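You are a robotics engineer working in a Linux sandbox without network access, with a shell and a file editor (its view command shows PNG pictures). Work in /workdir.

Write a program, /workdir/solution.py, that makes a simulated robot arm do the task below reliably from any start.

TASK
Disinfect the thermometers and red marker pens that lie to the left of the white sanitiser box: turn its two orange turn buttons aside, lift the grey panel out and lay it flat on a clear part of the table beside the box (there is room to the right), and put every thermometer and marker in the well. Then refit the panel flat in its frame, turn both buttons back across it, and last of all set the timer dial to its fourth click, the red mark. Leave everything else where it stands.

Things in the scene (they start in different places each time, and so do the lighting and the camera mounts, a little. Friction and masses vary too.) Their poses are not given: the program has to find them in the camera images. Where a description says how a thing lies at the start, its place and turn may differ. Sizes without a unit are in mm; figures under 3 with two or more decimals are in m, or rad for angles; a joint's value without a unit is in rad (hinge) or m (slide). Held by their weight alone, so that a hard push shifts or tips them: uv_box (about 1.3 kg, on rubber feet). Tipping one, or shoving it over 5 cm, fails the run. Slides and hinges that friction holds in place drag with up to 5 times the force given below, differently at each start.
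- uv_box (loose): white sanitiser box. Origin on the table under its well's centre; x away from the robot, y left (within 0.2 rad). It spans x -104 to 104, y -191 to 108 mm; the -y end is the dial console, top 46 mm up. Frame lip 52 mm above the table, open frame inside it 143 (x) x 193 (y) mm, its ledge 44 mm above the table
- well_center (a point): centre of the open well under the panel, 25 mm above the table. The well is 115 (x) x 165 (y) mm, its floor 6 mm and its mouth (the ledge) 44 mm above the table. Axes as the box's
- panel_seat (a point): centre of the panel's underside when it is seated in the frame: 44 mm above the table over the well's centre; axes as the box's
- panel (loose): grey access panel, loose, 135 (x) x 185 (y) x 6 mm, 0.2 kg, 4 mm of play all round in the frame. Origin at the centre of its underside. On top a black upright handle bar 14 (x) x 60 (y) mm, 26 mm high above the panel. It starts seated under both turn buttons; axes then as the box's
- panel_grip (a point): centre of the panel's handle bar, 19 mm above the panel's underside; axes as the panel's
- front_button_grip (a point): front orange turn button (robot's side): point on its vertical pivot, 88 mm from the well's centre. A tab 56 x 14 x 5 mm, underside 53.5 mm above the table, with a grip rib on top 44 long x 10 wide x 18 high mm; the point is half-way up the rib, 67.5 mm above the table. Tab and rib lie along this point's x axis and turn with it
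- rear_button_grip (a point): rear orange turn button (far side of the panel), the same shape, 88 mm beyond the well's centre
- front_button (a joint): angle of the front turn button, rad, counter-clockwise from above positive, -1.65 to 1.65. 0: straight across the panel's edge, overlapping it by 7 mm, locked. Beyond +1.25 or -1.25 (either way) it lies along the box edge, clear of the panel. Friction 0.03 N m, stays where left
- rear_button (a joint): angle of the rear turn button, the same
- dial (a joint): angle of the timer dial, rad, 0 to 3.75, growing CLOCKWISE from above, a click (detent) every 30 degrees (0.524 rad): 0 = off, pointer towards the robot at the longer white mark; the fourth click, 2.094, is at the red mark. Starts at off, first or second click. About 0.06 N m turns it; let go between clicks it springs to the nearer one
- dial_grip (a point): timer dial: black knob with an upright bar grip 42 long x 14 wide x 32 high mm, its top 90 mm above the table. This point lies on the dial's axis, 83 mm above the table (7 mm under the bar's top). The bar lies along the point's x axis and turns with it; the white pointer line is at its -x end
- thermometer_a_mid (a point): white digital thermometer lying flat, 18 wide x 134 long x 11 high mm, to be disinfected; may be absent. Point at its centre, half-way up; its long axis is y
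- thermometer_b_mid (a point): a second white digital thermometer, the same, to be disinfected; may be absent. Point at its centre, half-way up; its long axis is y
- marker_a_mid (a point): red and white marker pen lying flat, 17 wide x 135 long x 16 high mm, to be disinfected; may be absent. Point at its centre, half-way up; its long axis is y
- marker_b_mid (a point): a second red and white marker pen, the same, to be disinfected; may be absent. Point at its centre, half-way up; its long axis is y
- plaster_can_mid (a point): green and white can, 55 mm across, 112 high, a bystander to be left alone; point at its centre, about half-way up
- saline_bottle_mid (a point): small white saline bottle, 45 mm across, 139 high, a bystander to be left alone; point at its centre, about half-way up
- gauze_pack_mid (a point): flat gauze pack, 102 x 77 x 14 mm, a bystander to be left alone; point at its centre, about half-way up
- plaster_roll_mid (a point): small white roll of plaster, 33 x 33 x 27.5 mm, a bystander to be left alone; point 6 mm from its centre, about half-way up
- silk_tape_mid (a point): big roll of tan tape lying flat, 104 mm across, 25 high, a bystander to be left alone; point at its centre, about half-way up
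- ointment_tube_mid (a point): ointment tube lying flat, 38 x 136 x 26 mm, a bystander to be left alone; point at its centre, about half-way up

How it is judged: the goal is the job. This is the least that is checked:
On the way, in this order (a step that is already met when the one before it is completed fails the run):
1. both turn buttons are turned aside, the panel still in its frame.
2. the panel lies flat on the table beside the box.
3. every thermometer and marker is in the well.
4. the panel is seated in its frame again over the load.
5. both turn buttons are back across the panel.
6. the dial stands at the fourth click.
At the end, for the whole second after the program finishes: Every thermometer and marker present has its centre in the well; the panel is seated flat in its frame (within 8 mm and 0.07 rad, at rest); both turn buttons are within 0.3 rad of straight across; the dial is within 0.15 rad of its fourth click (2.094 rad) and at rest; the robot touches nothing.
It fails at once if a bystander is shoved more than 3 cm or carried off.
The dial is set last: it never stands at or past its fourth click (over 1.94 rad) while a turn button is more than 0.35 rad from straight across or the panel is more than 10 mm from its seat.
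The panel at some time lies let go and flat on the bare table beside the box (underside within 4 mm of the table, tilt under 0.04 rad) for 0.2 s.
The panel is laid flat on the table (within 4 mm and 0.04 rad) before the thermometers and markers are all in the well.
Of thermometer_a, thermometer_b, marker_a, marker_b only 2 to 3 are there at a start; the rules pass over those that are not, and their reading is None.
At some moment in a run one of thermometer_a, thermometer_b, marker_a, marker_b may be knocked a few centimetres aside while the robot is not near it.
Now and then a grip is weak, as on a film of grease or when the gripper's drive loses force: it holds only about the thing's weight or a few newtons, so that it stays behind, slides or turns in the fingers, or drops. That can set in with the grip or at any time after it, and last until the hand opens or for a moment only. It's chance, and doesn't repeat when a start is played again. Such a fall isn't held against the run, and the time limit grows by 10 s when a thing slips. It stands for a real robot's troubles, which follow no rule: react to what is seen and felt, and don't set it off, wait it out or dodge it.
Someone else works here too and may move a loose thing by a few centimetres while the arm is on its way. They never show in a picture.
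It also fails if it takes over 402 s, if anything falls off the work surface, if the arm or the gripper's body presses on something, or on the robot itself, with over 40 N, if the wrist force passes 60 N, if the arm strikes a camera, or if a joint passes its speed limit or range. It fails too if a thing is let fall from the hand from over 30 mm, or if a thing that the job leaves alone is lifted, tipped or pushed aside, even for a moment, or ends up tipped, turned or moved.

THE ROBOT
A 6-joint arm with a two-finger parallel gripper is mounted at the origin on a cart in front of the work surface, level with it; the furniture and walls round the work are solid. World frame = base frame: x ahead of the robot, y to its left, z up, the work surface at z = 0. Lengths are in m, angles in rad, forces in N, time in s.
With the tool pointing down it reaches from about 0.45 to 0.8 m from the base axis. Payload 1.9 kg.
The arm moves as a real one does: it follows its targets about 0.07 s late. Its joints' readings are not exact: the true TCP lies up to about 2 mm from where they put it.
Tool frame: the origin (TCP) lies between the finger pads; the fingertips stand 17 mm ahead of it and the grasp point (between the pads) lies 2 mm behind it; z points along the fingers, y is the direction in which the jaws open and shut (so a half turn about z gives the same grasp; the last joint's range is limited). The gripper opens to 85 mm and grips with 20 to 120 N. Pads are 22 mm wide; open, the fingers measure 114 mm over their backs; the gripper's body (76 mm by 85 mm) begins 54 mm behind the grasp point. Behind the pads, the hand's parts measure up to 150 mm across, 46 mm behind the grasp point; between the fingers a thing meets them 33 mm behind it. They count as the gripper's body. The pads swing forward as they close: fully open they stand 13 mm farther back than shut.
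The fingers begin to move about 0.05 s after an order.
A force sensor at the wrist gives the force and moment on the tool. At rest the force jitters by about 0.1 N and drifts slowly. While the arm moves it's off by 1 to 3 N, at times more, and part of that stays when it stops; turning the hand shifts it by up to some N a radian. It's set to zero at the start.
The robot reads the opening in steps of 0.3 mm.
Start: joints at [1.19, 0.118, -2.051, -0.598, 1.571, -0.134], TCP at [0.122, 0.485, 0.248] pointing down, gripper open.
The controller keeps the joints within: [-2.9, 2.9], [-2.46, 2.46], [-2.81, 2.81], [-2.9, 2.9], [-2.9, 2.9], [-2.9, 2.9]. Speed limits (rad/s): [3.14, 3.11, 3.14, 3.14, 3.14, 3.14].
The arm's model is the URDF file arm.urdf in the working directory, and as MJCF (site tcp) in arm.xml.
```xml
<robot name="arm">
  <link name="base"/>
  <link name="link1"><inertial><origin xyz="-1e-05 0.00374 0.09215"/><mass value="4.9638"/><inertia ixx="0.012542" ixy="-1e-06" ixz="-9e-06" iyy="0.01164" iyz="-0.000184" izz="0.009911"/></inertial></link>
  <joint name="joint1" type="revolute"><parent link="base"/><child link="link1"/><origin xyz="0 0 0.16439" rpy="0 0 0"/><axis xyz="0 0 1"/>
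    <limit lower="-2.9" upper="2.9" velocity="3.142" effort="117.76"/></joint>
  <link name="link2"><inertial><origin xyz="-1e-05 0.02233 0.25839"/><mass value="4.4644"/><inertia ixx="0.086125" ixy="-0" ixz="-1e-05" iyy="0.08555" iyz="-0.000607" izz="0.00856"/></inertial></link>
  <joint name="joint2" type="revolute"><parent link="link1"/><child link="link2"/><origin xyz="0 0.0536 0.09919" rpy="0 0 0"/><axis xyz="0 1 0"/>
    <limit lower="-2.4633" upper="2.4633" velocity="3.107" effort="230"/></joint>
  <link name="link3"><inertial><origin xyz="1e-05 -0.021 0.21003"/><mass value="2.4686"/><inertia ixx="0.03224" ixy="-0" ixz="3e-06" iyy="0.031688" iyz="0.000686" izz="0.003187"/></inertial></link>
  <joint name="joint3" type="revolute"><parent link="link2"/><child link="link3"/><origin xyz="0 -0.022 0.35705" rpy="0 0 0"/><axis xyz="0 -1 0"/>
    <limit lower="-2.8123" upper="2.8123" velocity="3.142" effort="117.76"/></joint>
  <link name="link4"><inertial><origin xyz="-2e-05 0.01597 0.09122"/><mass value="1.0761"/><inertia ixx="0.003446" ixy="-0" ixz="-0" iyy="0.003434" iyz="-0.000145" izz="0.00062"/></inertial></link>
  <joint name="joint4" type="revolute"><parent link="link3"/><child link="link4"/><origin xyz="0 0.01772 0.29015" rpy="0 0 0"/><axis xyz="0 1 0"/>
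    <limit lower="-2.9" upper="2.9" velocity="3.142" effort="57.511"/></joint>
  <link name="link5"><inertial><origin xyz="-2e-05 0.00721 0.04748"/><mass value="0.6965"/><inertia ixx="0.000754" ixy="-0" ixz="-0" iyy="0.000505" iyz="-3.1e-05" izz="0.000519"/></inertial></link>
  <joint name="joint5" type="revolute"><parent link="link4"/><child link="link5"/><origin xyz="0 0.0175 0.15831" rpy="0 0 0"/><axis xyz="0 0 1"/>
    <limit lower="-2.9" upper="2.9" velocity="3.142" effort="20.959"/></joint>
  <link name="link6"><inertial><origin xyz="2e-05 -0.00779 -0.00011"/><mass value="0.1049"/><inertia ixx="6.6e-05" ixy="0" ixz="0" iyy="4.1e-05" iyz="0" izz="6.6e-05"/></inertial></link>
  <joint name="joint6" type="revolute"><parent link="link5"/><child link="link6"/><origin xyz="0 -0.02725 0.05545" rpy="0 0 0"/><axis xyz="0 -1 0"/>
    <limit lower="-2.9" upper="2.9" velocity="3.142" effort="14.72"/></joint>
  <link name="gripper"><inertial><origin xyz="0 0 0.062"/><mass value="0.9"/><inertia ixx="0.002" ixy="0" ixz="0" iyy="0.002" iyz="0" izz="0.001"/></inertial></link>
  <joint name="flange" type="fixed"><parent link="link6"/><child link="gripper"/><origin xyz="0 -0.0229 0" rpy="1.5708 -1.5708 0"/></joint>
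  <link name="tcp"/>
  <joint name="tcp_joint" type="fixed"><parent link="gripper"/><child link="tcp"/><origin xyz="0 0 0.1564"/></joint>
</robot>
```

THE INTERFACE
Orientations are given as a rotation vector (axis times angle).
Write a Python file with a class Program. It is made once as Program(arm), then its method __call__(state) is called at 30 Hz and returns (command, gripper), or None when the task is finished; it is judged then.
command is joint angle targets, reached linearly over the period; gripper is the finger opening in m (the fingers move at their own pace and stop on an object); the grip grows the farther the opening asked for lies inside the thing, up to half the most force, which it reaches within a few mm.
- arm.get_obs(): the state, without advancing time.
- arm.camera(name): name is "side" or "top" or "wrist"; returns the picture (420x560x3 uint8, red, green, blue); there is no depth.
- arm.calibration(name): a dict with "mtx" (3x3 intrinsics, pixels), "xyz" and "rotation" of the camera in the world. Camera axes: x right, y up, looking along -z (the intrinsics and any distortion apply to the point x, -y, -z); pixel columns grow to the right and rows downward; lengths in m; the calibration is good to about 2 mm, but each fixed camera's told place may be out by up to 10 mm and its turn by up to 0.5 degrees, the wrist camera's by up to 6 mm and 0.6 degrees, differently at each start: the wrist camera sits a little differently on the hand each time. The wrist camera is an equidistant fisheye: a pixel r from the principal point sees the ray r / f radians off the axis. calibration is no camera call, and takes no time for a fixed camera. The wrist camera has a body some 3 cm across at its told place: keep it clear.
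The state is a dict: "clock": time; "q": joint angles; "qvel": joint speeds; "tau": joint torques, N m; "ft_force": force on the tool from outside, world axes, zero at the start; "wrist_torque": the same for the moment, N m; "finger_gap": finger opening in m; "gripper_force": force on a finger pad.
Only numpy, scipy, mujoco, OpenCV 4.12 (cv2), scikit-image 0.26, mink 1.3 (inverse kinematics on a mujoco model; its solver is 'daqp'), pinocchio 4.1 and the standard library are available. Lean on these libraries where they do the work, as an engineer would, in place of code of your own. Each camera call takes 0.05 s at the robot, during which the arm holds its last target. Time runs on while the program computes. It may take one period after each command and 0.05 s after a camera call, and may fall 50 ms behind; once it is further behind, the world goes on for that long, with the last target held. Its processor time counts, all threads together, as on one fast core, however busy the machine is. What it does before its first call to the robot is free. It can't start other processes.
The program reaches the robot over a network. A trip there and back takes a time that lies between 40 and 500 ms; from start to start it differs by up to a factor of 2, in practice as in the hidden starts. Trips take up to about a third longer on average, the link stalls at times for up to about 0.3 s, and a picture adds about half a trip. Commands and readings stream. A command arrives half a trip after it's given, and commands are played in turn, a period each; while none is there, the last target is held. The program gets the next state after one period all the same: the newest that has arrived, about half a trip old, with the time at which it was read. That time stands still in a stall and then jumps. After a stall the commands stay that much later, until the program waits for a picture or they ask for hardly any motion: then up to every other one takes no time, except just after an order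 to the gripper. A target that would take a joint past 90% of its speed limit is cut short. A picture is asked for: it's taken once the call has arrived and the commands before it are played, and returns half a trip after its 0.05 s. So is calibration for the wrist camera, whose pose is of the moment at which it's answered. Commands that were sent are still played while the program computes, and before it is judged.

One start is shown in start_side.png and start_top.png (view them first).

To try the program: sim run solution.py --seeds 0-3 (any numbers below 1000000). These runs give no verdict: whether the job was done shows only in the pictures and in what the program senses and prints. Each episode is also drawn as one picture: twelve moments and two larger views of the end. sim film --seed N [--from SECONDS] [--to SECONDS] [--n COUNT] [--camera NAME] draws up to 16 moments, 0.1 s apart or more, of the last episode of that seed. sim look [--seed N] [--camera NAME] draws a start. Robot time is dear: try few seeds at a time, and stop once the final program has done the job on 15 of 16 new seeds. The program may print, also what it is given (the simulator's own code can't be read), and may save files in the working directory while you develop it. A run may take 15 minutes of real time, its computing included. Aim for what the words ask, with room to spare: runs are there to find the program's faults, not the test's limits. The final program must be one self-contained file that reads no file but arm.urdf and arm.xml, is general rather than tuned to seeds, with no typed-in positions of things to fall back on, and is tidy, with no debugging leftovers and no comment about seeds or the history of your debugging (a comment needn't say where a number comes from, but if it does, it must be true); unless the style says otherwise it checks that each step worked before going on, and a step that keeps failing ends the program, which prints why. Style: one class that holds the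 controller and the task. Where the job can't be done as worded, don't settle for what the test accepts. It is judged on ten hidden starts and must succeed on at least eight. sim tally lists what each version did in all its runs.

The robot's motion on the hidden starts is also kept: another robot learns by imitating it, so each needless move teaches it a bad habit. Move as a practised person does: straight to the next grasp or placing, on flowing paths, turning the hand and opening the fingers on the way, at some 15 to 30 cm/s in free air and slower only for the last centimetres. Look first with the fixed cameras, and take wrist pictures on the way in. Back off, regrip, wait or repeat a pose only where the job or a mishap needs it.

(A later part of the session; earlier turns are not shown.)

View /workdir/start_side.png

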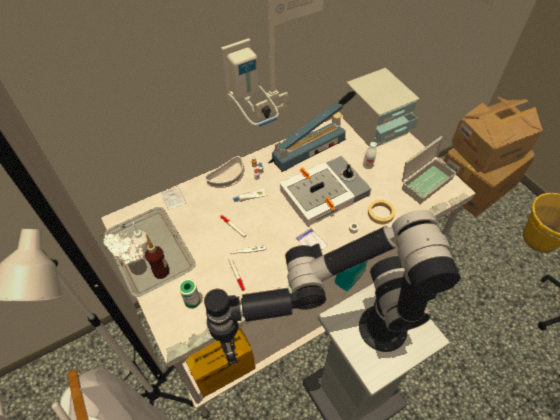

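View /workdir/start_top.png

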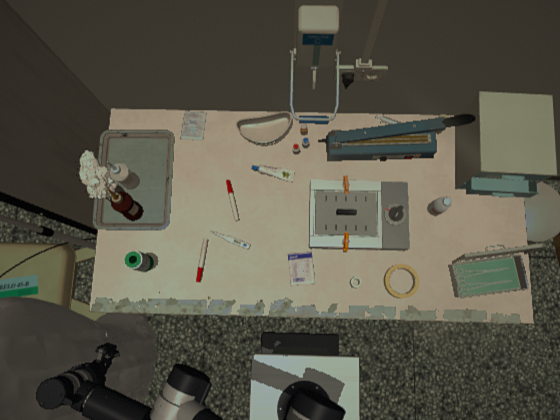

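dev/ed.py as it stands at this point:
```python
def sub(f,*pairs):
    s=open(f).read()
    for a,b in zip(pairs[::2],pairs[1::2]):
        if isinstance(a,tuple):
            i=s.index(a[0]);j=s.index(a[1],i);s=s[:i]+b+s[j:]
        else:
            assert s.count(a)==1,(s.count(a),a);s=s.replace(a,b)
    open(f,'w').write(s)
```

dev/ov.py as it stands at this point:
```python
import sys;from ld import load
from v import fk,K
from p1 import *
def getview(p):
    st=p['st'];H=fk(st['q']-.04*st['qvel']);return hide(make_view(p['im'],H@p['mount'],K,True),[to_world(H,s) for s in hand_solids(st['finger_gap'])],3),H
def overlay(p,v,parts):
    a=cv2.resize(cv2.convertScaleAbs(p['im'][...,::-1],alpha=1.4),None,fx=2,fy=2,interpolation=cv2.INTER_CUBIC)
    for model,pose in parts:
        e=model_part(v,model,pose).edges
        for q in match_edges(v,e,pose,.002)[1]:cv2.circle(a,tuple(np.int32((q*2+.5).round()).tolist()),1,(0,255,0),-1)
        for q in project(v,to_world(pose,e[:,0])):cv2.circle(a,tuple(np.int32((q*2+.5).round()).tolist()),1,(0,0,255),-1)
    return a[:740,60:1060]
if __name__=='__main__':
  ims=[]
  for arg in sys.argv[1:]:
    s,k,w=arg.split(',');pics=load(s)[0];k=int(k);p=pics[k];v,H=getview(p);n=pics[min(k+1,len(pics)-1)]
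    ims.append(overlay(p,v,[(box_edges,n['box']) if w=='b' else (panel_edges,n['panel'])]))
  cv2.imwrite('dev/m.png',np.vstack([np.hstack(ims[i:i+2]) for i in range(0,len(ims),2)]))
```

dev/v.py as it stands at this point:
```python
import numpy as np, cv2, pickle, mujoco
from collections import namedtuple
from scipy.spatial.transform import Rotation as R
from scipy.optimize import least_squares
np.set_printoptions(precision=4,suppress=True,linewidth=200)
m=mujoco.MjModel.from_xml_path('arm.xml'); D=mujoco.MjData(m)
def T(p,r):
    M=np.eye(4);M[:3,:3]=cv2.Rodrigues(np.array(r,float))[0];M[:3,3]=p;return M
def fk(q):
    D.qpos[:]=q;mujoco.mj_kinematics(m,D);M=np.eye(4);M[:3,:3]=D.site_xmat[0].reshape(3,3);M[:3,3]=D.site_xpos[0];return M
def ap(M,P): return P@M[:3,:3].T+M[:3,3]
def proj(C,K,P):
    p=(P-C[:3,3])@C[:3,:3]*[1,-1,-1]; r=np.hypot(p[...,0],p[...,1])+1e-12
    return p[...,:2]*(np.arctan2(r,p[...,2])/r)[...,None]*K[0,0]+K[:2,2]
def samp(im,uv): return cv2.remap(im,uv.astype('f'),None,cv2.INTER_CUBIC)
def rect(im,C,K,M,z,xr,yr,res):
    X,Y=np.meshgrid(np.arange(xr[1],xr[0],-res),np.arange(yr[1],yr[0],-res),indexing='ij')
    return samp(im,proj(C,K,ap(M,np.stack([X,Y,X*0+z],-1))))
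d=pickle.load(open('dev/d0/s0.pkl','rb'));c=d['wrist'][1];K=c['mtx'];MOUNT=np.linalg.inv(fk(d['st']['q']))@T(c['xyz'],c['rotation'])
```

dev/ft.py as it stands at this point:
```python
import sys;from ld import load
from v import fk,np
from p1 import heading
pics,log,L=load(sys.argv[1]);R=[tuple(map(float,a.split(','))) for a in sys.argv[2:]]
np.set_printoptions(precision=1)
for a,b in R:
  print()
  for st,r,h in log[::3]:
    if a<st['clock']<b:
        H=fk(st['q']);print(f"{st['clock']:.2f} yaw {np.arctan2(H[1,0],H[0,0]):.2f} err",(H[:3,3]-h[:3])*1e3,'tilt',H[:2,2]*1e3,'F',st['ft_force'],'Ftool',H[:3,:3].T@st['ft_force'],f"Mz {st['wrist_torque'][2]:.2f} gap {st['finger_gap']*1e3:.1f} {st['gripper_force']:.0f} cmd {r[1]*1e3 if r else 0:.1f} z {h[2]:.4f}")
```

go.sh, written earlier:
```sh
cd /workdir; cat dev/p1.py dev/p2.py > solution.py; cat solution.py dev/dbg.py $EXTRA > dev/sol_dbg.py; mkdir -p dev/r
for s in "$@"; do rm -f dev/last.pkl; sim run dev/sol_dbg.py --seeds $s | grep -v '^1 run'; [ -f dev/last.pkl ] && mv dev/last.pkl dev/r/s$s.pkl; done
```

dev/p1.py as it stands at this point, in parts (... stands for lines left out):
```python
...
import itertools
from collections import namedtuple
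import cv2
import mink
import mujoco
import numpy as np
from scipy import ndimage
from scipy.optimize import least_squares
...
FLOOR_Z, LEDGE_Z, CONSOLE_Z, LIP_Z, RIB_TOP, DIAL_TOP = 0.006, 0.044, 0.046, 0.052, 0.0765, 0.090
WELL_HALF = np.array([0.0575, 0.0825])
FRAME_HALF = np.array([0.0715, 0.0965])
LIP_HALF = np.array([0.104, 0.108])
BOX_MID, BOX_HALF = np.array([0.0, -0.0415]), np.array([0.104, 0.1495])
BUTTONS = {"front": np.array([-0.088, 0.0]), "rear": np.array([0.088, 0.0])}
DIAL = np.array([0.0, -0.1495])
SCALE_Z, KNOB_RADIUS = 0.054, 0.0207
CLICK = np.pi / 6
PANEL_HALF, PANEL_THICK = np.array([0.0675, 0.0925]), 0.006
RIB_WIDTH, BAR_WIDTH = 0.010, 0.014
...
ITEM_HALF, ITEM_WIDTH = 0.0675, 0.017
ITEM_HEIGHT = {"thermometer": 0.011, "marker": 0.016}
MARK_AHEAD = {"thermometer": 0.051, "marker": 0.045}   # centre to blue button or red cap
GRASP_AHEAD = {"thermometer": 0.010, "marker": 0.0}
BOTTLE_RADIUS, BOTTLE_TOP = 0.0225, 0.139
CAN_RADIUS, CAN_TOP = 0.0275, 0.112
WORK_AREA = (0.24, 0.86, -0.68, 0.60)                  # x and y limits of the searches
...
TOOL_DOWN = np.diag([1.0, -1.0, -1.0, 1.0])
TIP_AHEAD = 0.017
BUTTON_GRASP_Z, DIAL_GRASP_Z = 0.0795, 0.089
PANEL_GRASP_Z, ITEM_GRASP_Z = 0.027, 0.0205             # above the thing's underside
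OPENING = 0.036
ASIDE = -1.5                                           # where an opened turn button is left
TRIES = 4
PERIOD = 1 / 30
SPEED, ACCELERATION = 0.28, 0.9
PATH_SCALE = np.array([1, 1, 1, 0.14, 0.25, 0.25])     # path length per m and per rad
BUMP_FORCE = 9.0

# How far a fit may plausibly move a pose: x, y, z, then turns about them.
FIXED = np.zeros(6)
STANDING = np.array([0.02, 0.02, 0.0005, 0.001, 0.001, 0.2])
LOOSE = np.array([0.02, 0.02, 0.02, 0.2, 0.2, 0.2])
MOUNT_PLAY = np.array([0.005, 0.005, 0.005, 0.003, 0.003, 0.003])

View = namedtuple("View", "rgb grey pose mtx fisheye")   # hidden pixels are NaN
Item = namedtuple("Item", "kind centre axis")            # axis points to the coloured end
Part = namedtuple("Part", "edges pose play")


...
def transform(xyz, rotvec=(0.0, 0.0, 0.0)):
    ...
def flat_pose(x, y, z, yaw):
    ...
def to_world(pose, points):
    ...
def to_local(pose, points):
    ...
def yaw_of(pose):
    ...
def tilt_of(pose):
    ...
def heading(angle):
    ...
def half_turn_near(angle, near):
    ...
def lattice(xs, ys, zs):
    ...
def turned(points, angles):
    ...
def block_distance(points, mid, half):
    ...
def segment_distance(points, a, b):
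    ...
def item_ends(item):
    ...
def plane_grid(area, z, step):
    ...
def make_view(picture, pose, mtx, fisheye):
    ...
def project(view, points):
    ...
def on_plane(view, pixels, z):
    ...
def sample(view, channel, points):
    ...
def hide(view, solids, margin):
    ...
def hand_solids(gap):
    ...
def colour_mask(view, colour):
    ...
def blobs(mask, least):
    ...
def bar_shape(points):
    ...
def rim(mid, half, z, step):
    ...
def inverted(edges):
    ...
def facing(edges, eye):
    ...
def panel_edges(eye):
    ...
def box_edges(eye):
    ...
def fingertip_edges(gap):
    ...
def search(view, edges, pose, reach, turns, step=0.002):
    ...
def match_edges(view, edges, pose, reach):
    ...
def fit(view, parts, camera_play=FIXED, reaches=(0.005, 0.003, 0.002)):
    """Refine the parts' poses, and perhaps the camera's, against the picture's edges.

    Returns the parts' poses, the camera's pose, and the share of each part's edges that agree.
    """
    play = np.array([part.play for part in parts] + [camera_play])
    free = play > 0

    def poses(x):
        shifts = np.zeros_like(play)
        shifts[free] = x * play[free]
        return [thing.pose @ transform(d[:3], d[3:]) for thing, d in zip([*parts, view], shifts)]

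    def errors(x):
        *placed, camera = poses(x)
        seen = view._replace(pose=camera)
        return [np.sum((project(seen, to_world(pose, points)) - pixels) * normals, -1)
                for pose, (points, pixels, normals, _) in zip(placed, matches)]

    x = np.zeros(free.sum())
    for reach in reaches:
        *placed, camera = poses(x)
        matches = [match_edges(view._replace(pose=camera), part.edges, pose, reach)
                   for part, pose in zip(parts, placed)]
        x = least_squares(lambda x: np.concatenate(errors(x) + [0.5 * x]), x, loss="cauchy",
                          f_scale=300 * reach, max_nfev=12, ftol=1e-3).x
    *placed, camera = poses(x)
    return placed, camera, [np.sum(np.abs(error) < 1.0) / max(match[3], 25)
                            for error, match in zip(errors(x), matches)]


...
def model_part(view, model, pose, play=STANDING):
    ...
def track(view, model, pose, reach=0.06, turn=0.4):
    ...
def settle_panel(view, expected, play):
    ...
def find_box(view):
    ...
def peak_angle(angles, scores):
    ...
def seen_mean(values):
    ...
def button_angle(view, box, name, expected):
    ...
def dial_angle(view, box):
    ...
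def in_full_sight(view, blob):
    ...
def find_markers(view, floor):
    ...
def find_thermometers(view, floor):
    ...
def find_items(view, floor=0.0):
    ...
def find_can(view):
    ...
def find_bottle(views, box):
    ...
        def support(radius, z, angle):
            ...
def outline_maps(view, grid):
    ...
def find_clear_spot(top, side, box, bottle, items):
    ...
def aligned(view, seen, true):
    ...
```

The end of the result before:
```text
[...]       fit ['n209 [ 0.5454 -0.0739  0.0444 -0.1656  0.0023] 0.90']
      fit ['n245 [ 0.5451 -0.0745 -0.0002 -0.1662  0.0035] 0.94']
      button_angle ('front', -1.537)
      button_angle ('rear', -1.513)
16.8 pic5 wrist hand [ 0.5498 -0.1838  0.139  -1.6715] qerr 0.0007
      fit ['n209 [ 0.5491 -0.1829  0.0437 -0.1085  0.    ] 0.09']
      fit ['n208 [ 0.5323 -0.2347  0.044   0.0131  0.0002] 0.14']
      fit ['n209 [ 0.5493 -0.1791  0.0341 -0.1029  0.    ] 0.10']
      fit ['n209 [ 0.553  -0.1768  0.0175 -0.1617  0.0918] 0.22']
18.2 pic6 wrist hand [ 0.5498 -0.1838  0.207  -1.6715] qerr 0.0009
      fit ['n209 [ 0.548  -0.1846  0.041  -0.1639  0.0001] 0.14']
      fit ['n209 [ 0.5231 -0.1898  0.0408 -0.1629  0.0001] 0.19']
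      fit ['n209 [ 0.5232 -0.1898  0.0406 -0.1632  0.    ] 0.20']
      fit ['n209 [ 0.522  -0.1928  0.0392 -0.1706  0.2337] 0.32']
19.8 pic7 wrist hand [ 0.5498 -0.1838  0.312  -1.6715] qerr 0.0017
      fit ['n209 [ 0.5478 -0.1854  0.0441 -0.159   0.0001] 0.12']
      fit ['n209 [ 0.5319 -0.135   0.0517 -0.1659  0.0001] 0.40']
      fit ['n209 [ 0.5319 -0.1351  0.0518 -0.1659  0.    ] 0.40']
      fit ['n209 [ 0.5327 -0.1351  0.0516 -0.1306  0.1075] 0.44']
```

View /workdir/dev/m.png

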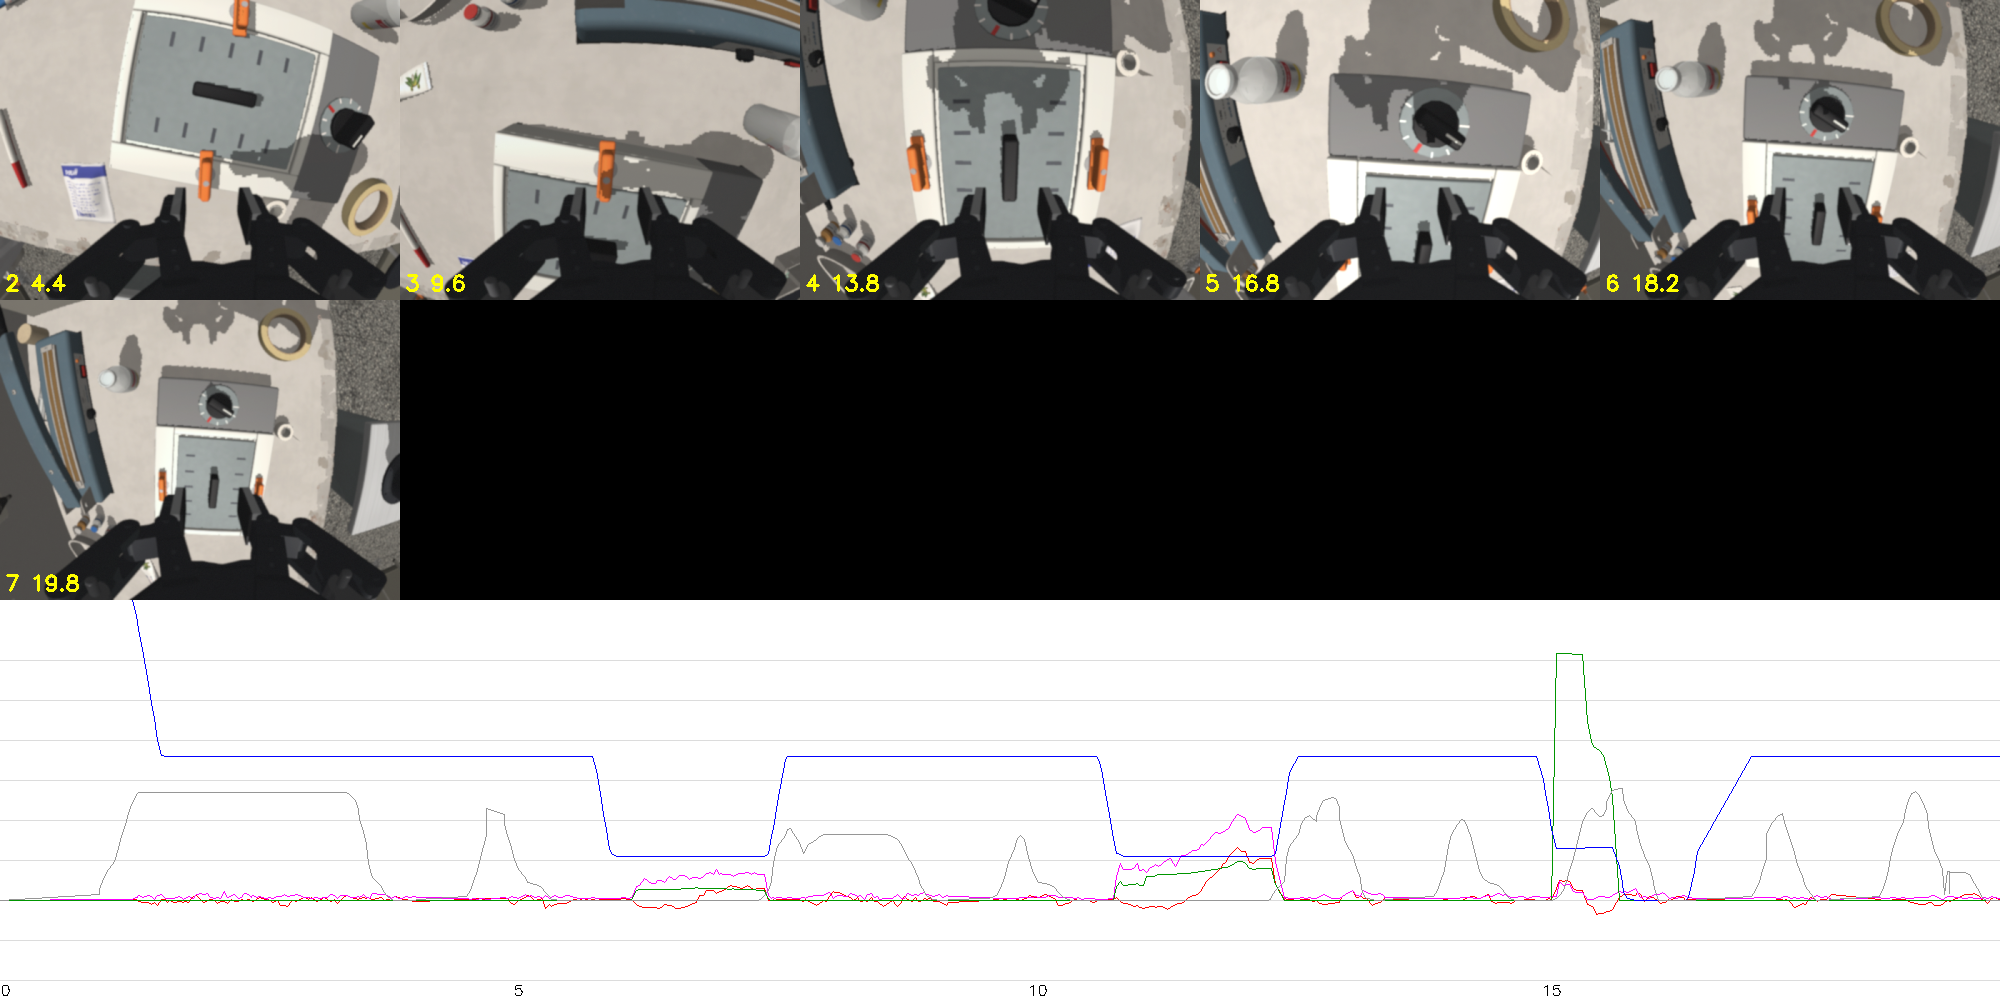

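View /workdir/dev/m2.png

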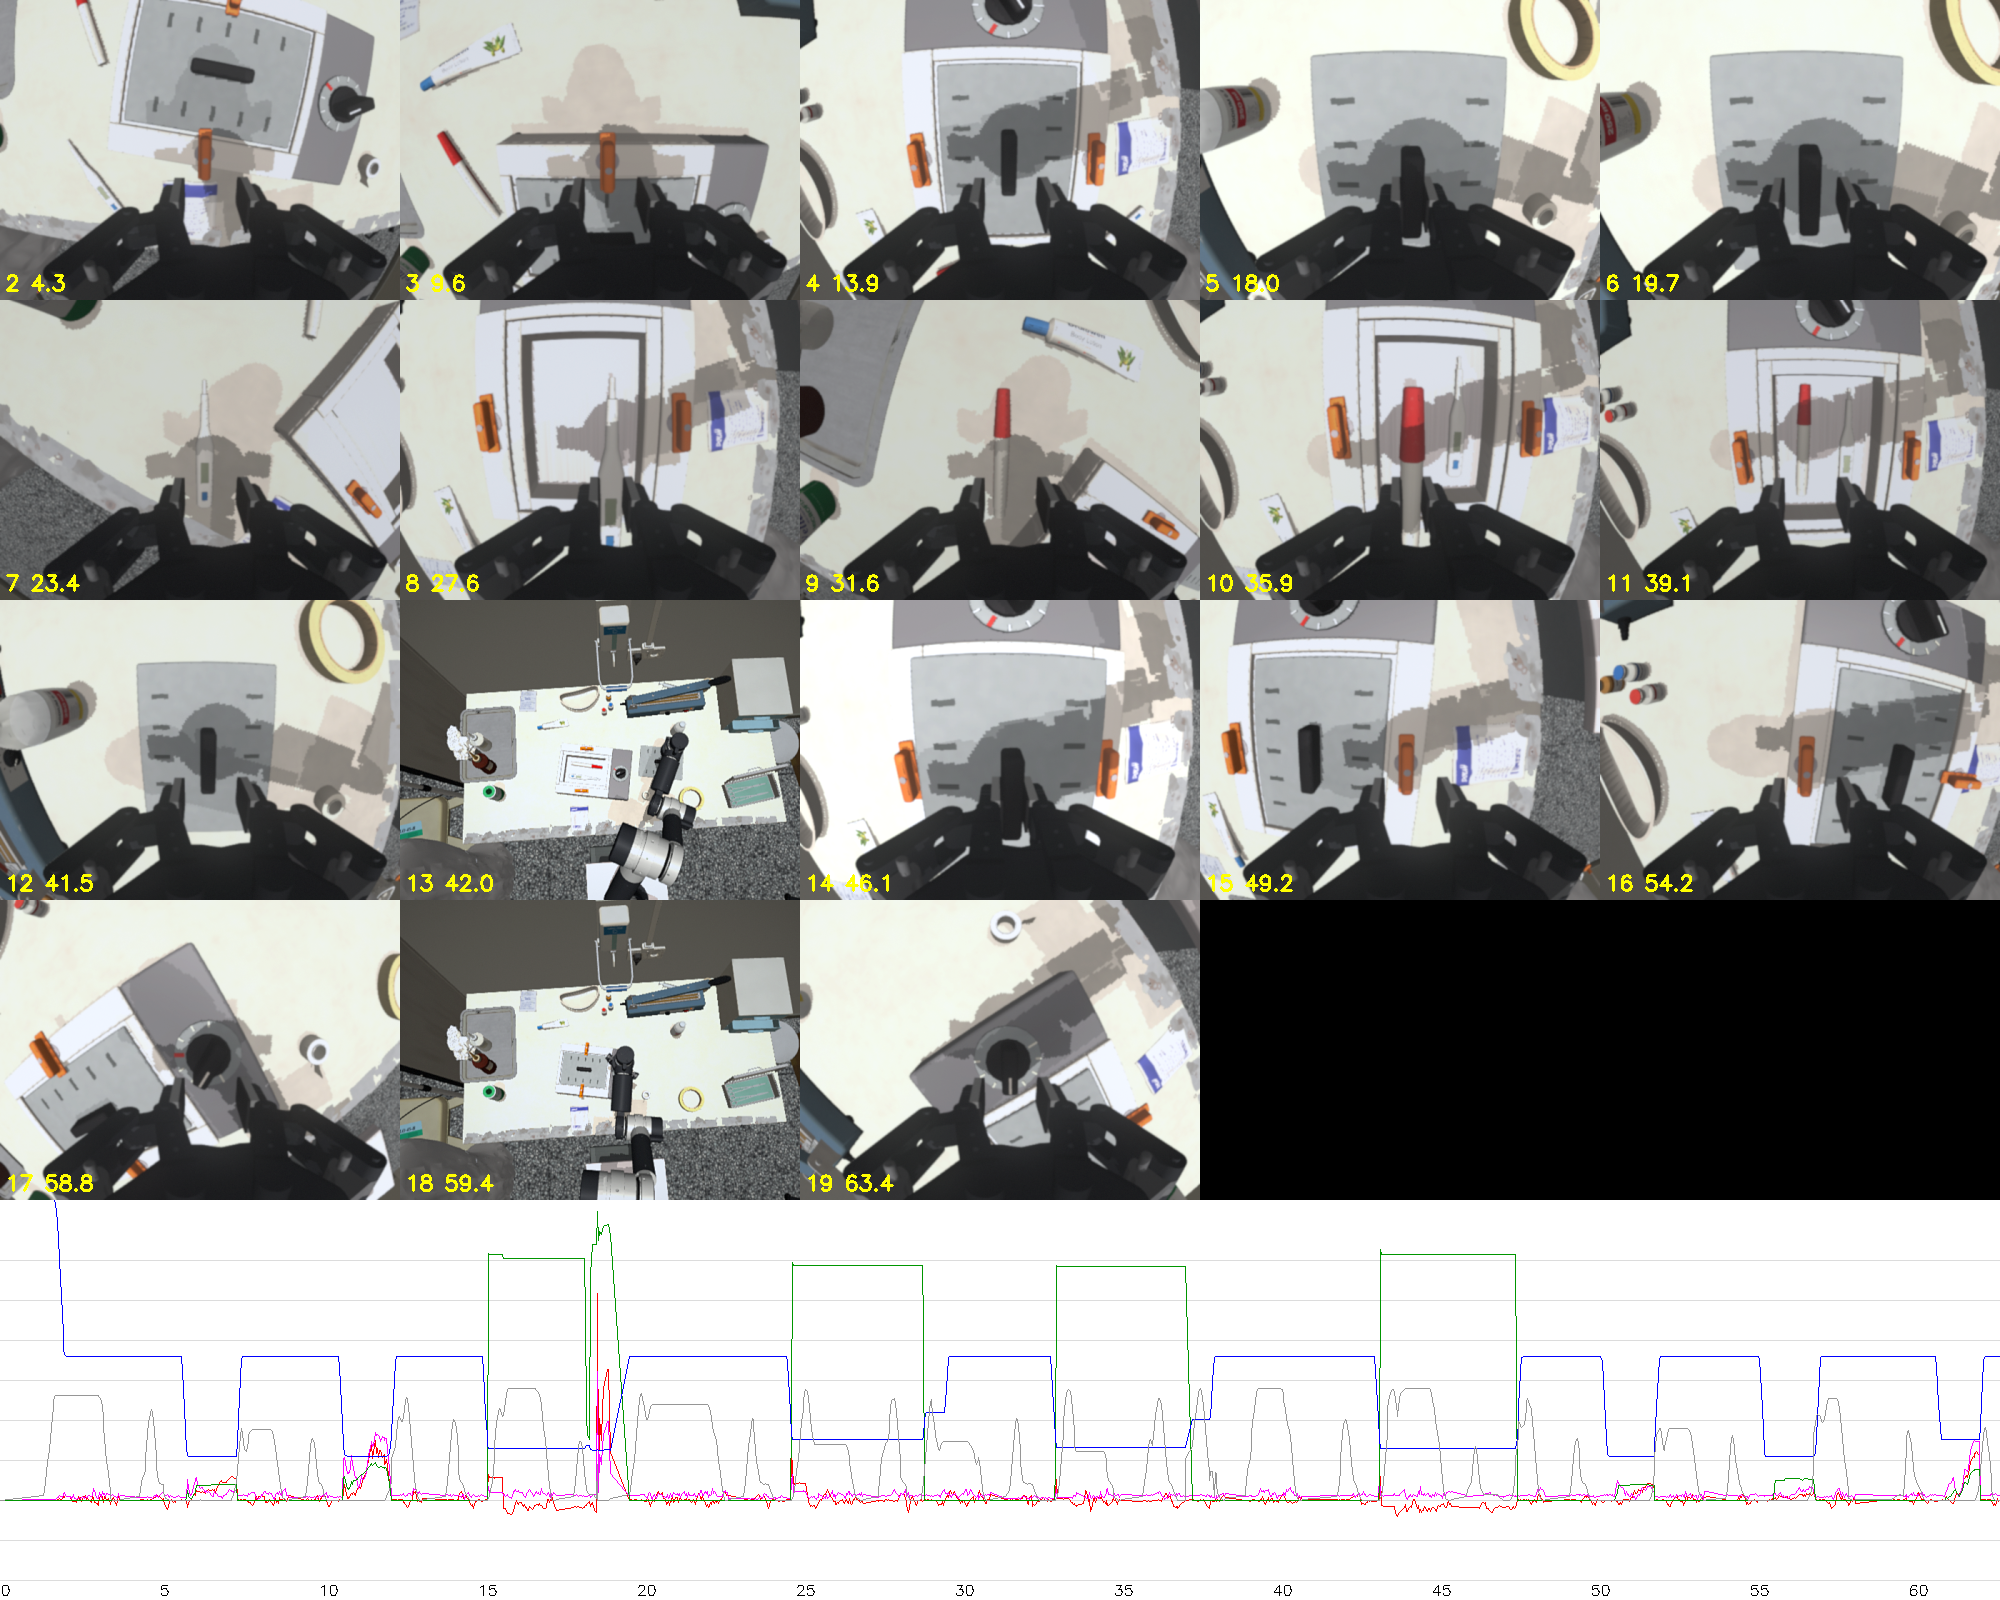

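```bash
cd /workdir; cat > dev/e.py <<'E'
from ed import sub
sub('dev/p1.py',("    x = np.zeros(free.sum())","    for reach in reaches"),'''    def residuals(x, scale):
        error = np.concatenate(errors(x))
        return np.append(np.sign(error) * scale * np.sqrt(np.log1p((error / scale) ** 2)), x)

    x = np.zeros(free.sum())
''',("        x = least_squares(lambda","    *placed, camera = poses(x)\n    return"),"        x = least_squares(residuals, x, args=(300 * reach,), max_nfev=15, ftol=1e-4).x\n",
"0.005, 0.003, 0.003, 0.003])","0.005, 0.006, 0.006, 0.006])")
E
PYTHONPATH=dev python3 dev/e.py
cat > dev/cal.py <<'E'
import sys
from ov import *
import p1
from v import MOUNT
np.set_printoptions(precision=1)
for s in sys.argv[1:]:
  pics,log,L=load(s);p=pics[2];tool=fk(p['st']['q']-.04*p['st']['qvel'])
  for dx in (0,):
    view=make_view(p['im'],tool@MOUNT,K,True);e=fingertip_edges(p['st']['finger_gap']);e[:,0,0]+=dx;tips=Part(e,tool,FIXED)
    view=aligned(view,search(view,e,tool,.011,np.zeros(1),.0005),tool);seat=p['box']@transform((0,0,LEDGE_Z))
    pan=search(view,model_part(view,panel_edges,seat).edges,seat,.06,np.linspace(-.3,.3,25));lv=STANDING*(1,1,0,0,0,1)
    (_,pan,box),cam,sh=fit(view,[tips,model_part(view,panel_edges,pan,lv),model_part(view,box_edges,pan@transform((0,0,-LEDGE_Z)),lv)],MOUNT_PLAY,(.004,.003,.002,.0015))
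    mount=np.linalg.inv(tool)@cam;print(s,dx,(mount-MOUNT)[:3,3]*1e3,cv2.Rodrigues(mount[:3,:3]@MOUNT[:3,:3].T)[0].ravel()*1e3,np.round(sh,2).tolist());A=[];B=[]
    for k,q in enumerate(pics):
        if k<2 or q['name']!='wrist':continue
        v,H=getview({**q,'mount':mount})
        if np.linalg.norm(H[:2,3]-box[:2,3])>.17:continue
        b,sh=track(v,box_edges,box,.02,.08);print(f'   {k}:{yaw_of(H):.1f}',np.r_[(b-box)[:2,3],yaw_of(b)-yaw_of(box)]*1e3,f'{sh:.2f}',end='')
    print()
E
python3 dev/cal.py 0 1 2 4 6; sed -i 's/log\[::3\]/log[::2]/' dev/ft.py; python3 dev/ft.py 4 18.1,19.3 | cut -c1-40,60-
cat > dev/x_ramp.py <<'E'

_Q=Program
class Program(_Q):
    def run(s):
        s.survey();yield from s.calibrate();yield from s.over_panel()
        yield from s.descend(panel_grasp(s.panel),.026);yield from s.grip(.014);print(s.held_width)
        for o in (.010,.012,.0126,.013,.0133,.0136,.0139,.0142,.0136,.013):
            s.opening=o;yield from s.wait(.55);print(o,s.state['finger_gap'],s.state['gripper_force'])
E
cp dev/r/s1.pkl dev/r/k.pkl; EXTRA=dev/x_ramp.py bash dev/go.sh 1; mv dev/r/k.pkl dev/r/s1.pkl
```

```text
0 0 [ 3.4 -2.6  3. ] [-6.4  0.2  0.5] [1.0, 0.96, 0.94]
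   2:-0.0 [-0.   0.   0.2] 0.93   3:-0.4 [0.3 0.3 4.1] 0.88   4:-1.8 [0.1 0.2 1.7] 0.89   8:-1.8 [-0.8 -0.4  0.5] 0.91   10:-1.8 [-0.9 -0.9 -1.4] 0.91   12:-1.8 [-0.6 -0.4  0.5] 0.92   13:-1.8 [-0.2 -0.4  0.9] 0.91   16:-1.8 [-0.2 -0.5 -0. ] 0.61   17:-1.7 [-0.3 -0.8 -0.5] 0.91   18:-1.7 [ 0.1 -0.4 -1.6] 0.93   19:-0.7 [-0.  -1.8  5.6] 0.86
1 0 [2.8 3.8 2.1] [-1.6 -2.5 -1.1] [1.0, 0.98, 0.92]
   2:0.1 [ 0.  -0.  -0.1] 0.92   3:0.3 [0.  1.3 5.7] 0.95   4:-1.4 [ 0.3 -1.1 -1.2] 0.88   8:-1.4 [-0.5 -0.3 -0.4] 0.87   10:-1.4 [-0.5 -0.8 -1.5] 0.91   12:-1.4 [-0.7 -0.8 -1.2] 0.87   13:-1.4 [-0.3  0.3  1.4] 0.89   16:-1.4 [0.1 0.  0.4] 0.44   17:-1.3 [ 0.4 -1.1 -2.9] 0.84   18:-1.3 [-1.5  1.2  7.9] 0.79   19:-0.3 [-0.2 -1.5  7.6] 0.82   21:-2.0 [-0.2 -1.6  4.2] 0.84
2 0 [ 4.8 -0.4  0.7] [ 4.8 -1.4 -3.1] [1.0, 0.88, 0.96]
   2:0.0 [-0.   0.   0.1] 0.95   3:0.0 [0.6 1.8 6.7] 0.95   4:-1.7 [-0.7  0.1  2.6] 0.93   5:-1.7 [ 0.  -0.1  6.6] 0.77   6:-1.7 [ 0.2 -0.2  6. ] 0.83   7:-1.7 [-0.  -0.   6.3] 0.90
4 0 [-0.5 -0.4 -3.4] [-3.7 -1.5  2.6] [1.0, 0.98, 0.92]
   2:0.0 [-0.   0.  -0.1] 0.90   3:-0.2 [ 1.1 -1.5  2.8] 0.90   4:-1.7 [-1.1 -0.3 -1.6] 0.88   8:-1.7 [-1.1 -2.3 -5.9] 0.67   10:-1.8 [ 0.1 -1.7 -7.2] 0.78   11:-1.8 [ 0.4 -1.2 -2.7] 0.89   14:-1.8 [-0.5 -1.5 -4. ] 0.44   15:-1.7 [-0.4 -1.6 -5.2] 0.82   16:-1.6 [ 0.1 -1.  -3. ] 0.92   17:-0.7 [ 0.6 -3.7 -2.2] 0.72   19:-2.3 [-0.2 -2.7 -4. ] 0.88
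6 0 [ 0.4 -2.1  5.4] [-2.1 -0.9 -0.9] [1.0, 0.95, 0.93]
   2:0.1 [-0. -0.  0.] 0.94   3:0.1 [ 0.3 -0.2  3.8] 0.90   4:-1.6 [0.  0.7 2.1] 0.80   8:-1.6 [-0.  -0.8  0.5] 0.66   10:-1.6 [-0.5 -0.   1.3] 0.72   11:-1.6 [-0.1  0.2  1.2] 0.86   14:-1.6 [ 0.2 -0.6  0.1] 0.53   15:-1.6 [-0.   0.2  0.4] 0.80   16:-1.5 [-0.4 -0.6 -2.6] 0.90   17:-0.6 [-1.2 -1.8  5.9] 0.80   19:-2.2 [-1.9 -1.7  4. ] 0.85

18.12 yaw -1.74 err [-0.9 -0.4  5.2] til.2  0.7 -1.8] Ftool [-0.9 -1.   1.8] Mz -0.01 gap 12.9 60 cmd 0.0 z 0.0619
18.18 yaw -1.74 err [-0.8 -1.1 13.3] til  0.4 -1.7] Ftool [-0.6 -0.7  1.7] Mz -0.02 gap 12.9 60 cmd 0.0 z 0.0541
18.27 yaw -1.74 err [-0.5 -1.3 23.2] til  0.5 -2. ] Ftool [-0.6 -0.8  2. ] Mz -0.01 gap 12.9 60 cmd 0.0 z 0.0444
18.33 yaw -1.74 err [-0.4 -1.4 30.9] til.   0.5 -1.9] Ftool [-0.7 -0.9  1.9] Mz -0.02 gap 12.9 60 cmd 0.0 z 0.0367
18.40 yaw -1.74 err [-0.3 -1.5 34.6] til.7  0.5 -1.5] Ftool [-0.6 -0.6  1.5] Mz -0.03 gap 13.1 46 cmd 0.0 z 0.0328
18.47 yaw -1.74 err [-0.1 -1.5 34.9] til.5  0.8 -0.9] Ftool [-0.9 -0.4  0.9] Mz -0.01 gap 13.7 16 cmd 0.0 z 0.0311
18.53 yaw -1.74 err [ 0.4 -1.8 32.2] til.2  0.3 -0.3] Ftool [-0.5 -1.2  0.3] Mz -0.01 gap 13.7 15 cmd 0.0 z 0.0301
18.61 yaw -1.74 err [ 0.5 -1.9 23.8] til.   0.7 -0.7] Ftool [-0.9 -0.8  0.8] Mz -0.02 gap 12.3 64 cmd 0.0 z 0.0291
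18.68 yaw -1.74 err [-0.3 -1.5 13.9] til.3  1.3 -2.5] Ftool [-1.3 -0.1  2.5] Mz -0.02 gap 12.3 64 cmd 0.0 z 0.0283
18.74 yaw -1.74 err [-1.4 -1.   5.5] til.8  0.7 -3.2] Ftool [-0.9 -0.7  3.2] Mz -0.01 gap 12.3 64 cmd 0.0 z 0.0280
18.79 yaw -1.74 err [-0.9 -1.2  0.4] til6.3  16.   51.7] Ftool [-11.2  28.7 -51.6] Mz -0.01 gap 12.6 72 cmd 36.0 z 0.0310
18.86 yaw -1.74 err [ 0.2 -1.7  0.5] til.8  6.  20.3] Ftool [ -4.2  10.6 -20.4] Mz -0.10 gap 12.3 67 cmd 36.0 z 0.0310
18.95 yaw -1.74 err [ 0.7 -2.   0.5] til2.    6.6  23. ] Ftool [ -4.4  12.8 -23.1] Mz -0.08 gap 12.3 68 cmd 36.0 z 0.0310
19.01 yaw -1.74 err [ 1.  -2.1  0.5] til5.4   8.3  29.7] Ftool [ -5.5  16.4 -29.8] Mz -0.07 gap 12.6 69 cmd 36.0 z 0.0310
19.07 yaw -1.74 err [ 1.2 -2.2  0.5] til6.5   8.8  31.4] Ftool [ -5.8  17.5 -31.6] Mz -0.06 gap 12.6 69 cmd 36.0 z 0.0310
19.14 yaw -1.74 err [ 1.4 -2.3  0.5] til7.3   9.2  32.7] Ftool [ -6.   18.3 -32.9] Mz -0.05 gap 12.6 69 cmd 36.0 z 0.0310
seed 1: ran (14.58 s, 0.32 s of it while the program computed)
  peaks (forces smoothed over 0.04 s; joint_speed as a share of its limit): {'wrist_N': 8.23, 'joint_speed': 0.59}
  printed:
    0.012864
    0.01 0.012864 61.6886830329895
    0.012 0.012864 61.688536405563354
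    0.0126 0.0134 34.43074822425842
    0.013 0.0134 34.43233788013458
    0.0133 0.0134 29.709337055683136
    0.0136 0.013668 16.94305658340454
    0.0139 0.013936 4.543225318193436
    0.0142 0.014204000000000001 0.6871608272194862
    0.0136 0.013936 10.07029116153717
    0.013 0.0134 24.904868602752686
seed 1 drawn, picture: /workdir/pics/film_20_1.png
```

```bash
cd /workdir; cat > dev/a.py <<'E'
from ov import *
np.set_printoptions(precision=2)
O=[]
for s in(0,1,2,4,6):
    pics=load(s)[0]
    for k,q in enumerate(pics):
        if k<2 or q['name']!='wrist' or q['st']['gripper_force']>5:continue
        v,H=getview({**q,'mount':pics[3]['mount']});box=pics[3]['box']
        if np.linalg.norm(H[:2,3]-box[:2,3])>.17:continue
        (b,),_,sh=fit(v,[model_part(v,box_edges,box,LOOSE)]);O.append((s,k,v,b,match_edges(v,model_part(v,box_edges,b).edges,b,.002),H))
def f(x):
    g=x[:8];r=[]
    for i,(s,k,v,b,(P,px,n,_),H) in enumerate(O):
        P=P.copy();d=P[:,2]==SCALE_Z;P[d]+=(0,g[4]*1e-3,g[5]*1e-3);P[P[:,1]<-.1894,1]+=g[6]*1e-3;P[P[:,2]==CONSOLE_Z,2]+=g[7]*1e-3
        y=x[8+6*i:14+6*i]*1e-3;u=project(v,to_world(b@transform(y[:3],y[3:]*5),P))-K[:2,2]
        u=u*(1+g[0]/325+g[3]*.01*(u**2).sum(1,keepdims=True)/325**2)+K[:2,2]+g[1:3];r.append(((u-px)*n).sum(1))
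    return np.concatenate(r+[x*.03])
r=least_squares(f,np.zeros(8+6*len(O)),loss='soft_l1',f_scale=.4,max_nfev=15);print('f cx cy k dialy dialz end conz',r.x[:8],np.median(abs(r.fun)))
for s,k,v,b,m,H in O:print(s,k,round(yaw_of(H),1),to_world(b,(0,0,.05))*1e3,b[:2,2]*1e3,round(yaw_of(b)*1e3,1))
E
python3 dev/a.py
```

```text
f cx cy k dialy dialz end conz [-4.72  0.31  4.47  1.17  0.71  0.96 -0.05 -0.14] 0.22255097737664414
0 2 -0.0 [597.91 -39.74  50.08] [-1.12  0.6 ] -197.4
0 3 -0.4 [598.22 -39.86  50.31] [-0.15 -2.38] -195.1
0 4 -1.8 [597.92 -39.48  49.96] [ 0.12 -4.26] -195.8
0 13 -1.8 [597.7  -40.05  49.95] [ 1.91 -5.07] -196.6
0 17 -1.7 [597.5  -40.36  49.99] [-2.72 -1.52] -197.1
0 18 -1.7 [597.81 -40.3   49.8 ] [-4.4 -3.2] -199.2
0 19 -0.7 [597.52 -41.65  51.  ] [-4.48  0.85] -192.1
1 2 0.1 [553.7   77.92  49.56] [-0.5   2.92] 175.7
1 3 0.3 [554.01  78.77  49.99] [-3.02 -4.86] 180.1
1 4 -1.4 [554.02  76.68  49.72] [-2.12 -7.27] 174.2
1 13 -1.4 [553.5   78.1   49.58] [ 2.18 -6.63] 177.1
1 17 -1.3 [554.16  76.54  49.25] [-7.6  -8.61] 176.1
1 18 -1.3 [552.26  78.66  49.13] [ 2.02 -8.38] 180.3
1 19 -0.3 [553.54  76.27  50.67] [-2.07  1.36] 183.4
1 21 -2.0 [553.71  76.2   49.97] [-4.91  5.81] 179.0
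2 2 0.0 [545.84 -74.48  49.93] [-3.    1.43] -168.5
2 3 0.0 [546.62 -74.21  50.59] [-10.44 -12.76] -166.4
2 4 -1.7 [545.13 -74.93  49.83] [ 1.05 -6.52] -166.4
2 5 -1.7 [545.39 -75.23  47.77] [ 3.8  26.44] -162.9
2 6 -1.7 [545.48 -75.37  47.9 ] [ 3.8  30.67] -162.8
2 7 -1.7 [545.62 -75.55  52.75] [-11.19   6.46] -164.4
4 2 0.0 [526.62 142.51  49.39] [1.05 9.32] -175.4
4 3 -0.2 [527.82 141.33  50.33] [3.17 0.29] -174.4
4 4 -1.7 [525.48 142.87  49.07] [ 6.35 -6.08] -177.5
4 11 -1.8 [526.92 142.11  50.51] [ 5.05 -3.79] -178.9
4 15 -1.7 [526.17 141.16  48.33] [ 1.23 -2.55] -179.7
4 16 -1.6 [526.71 142.29  49.56] [ 9.03 -5.56] -181.0
4 17 -0.7 [527.62 139.09  49.74] [5.58 8.32] -177.7
4 19 -2.3 [526.84 140.6   48.7 ] [5.84 9.13] -178.8
6 2 0.1 [604.91  50.74  49.4 ] [-0.89  5.71] -53.1
6 3 0.1 [605.55  49.87  49.83] [-12.39  -4.13] -51.8
6 4 -1.6 [604.79  51.68  49.41] [-1.03 -1.47] -51.0
6 11 -1.6 [604.69  51.17  49.39] [0.41 0.22] -51.5
6 15 -1.6 [604.81  51.21  49.01] [-2.93 -0.59] -52.1
6 16 -1.5 [604.39  50.08  49.26] [ 2.17 -2.8 ] -56.5
6 17 -0.6 [603.42  48.85  50.09] [-2.6   6.98] -46.4
6 19 -2.2 [602.96  49.35  48.59] [ 0.21 12.34] -50.0
```

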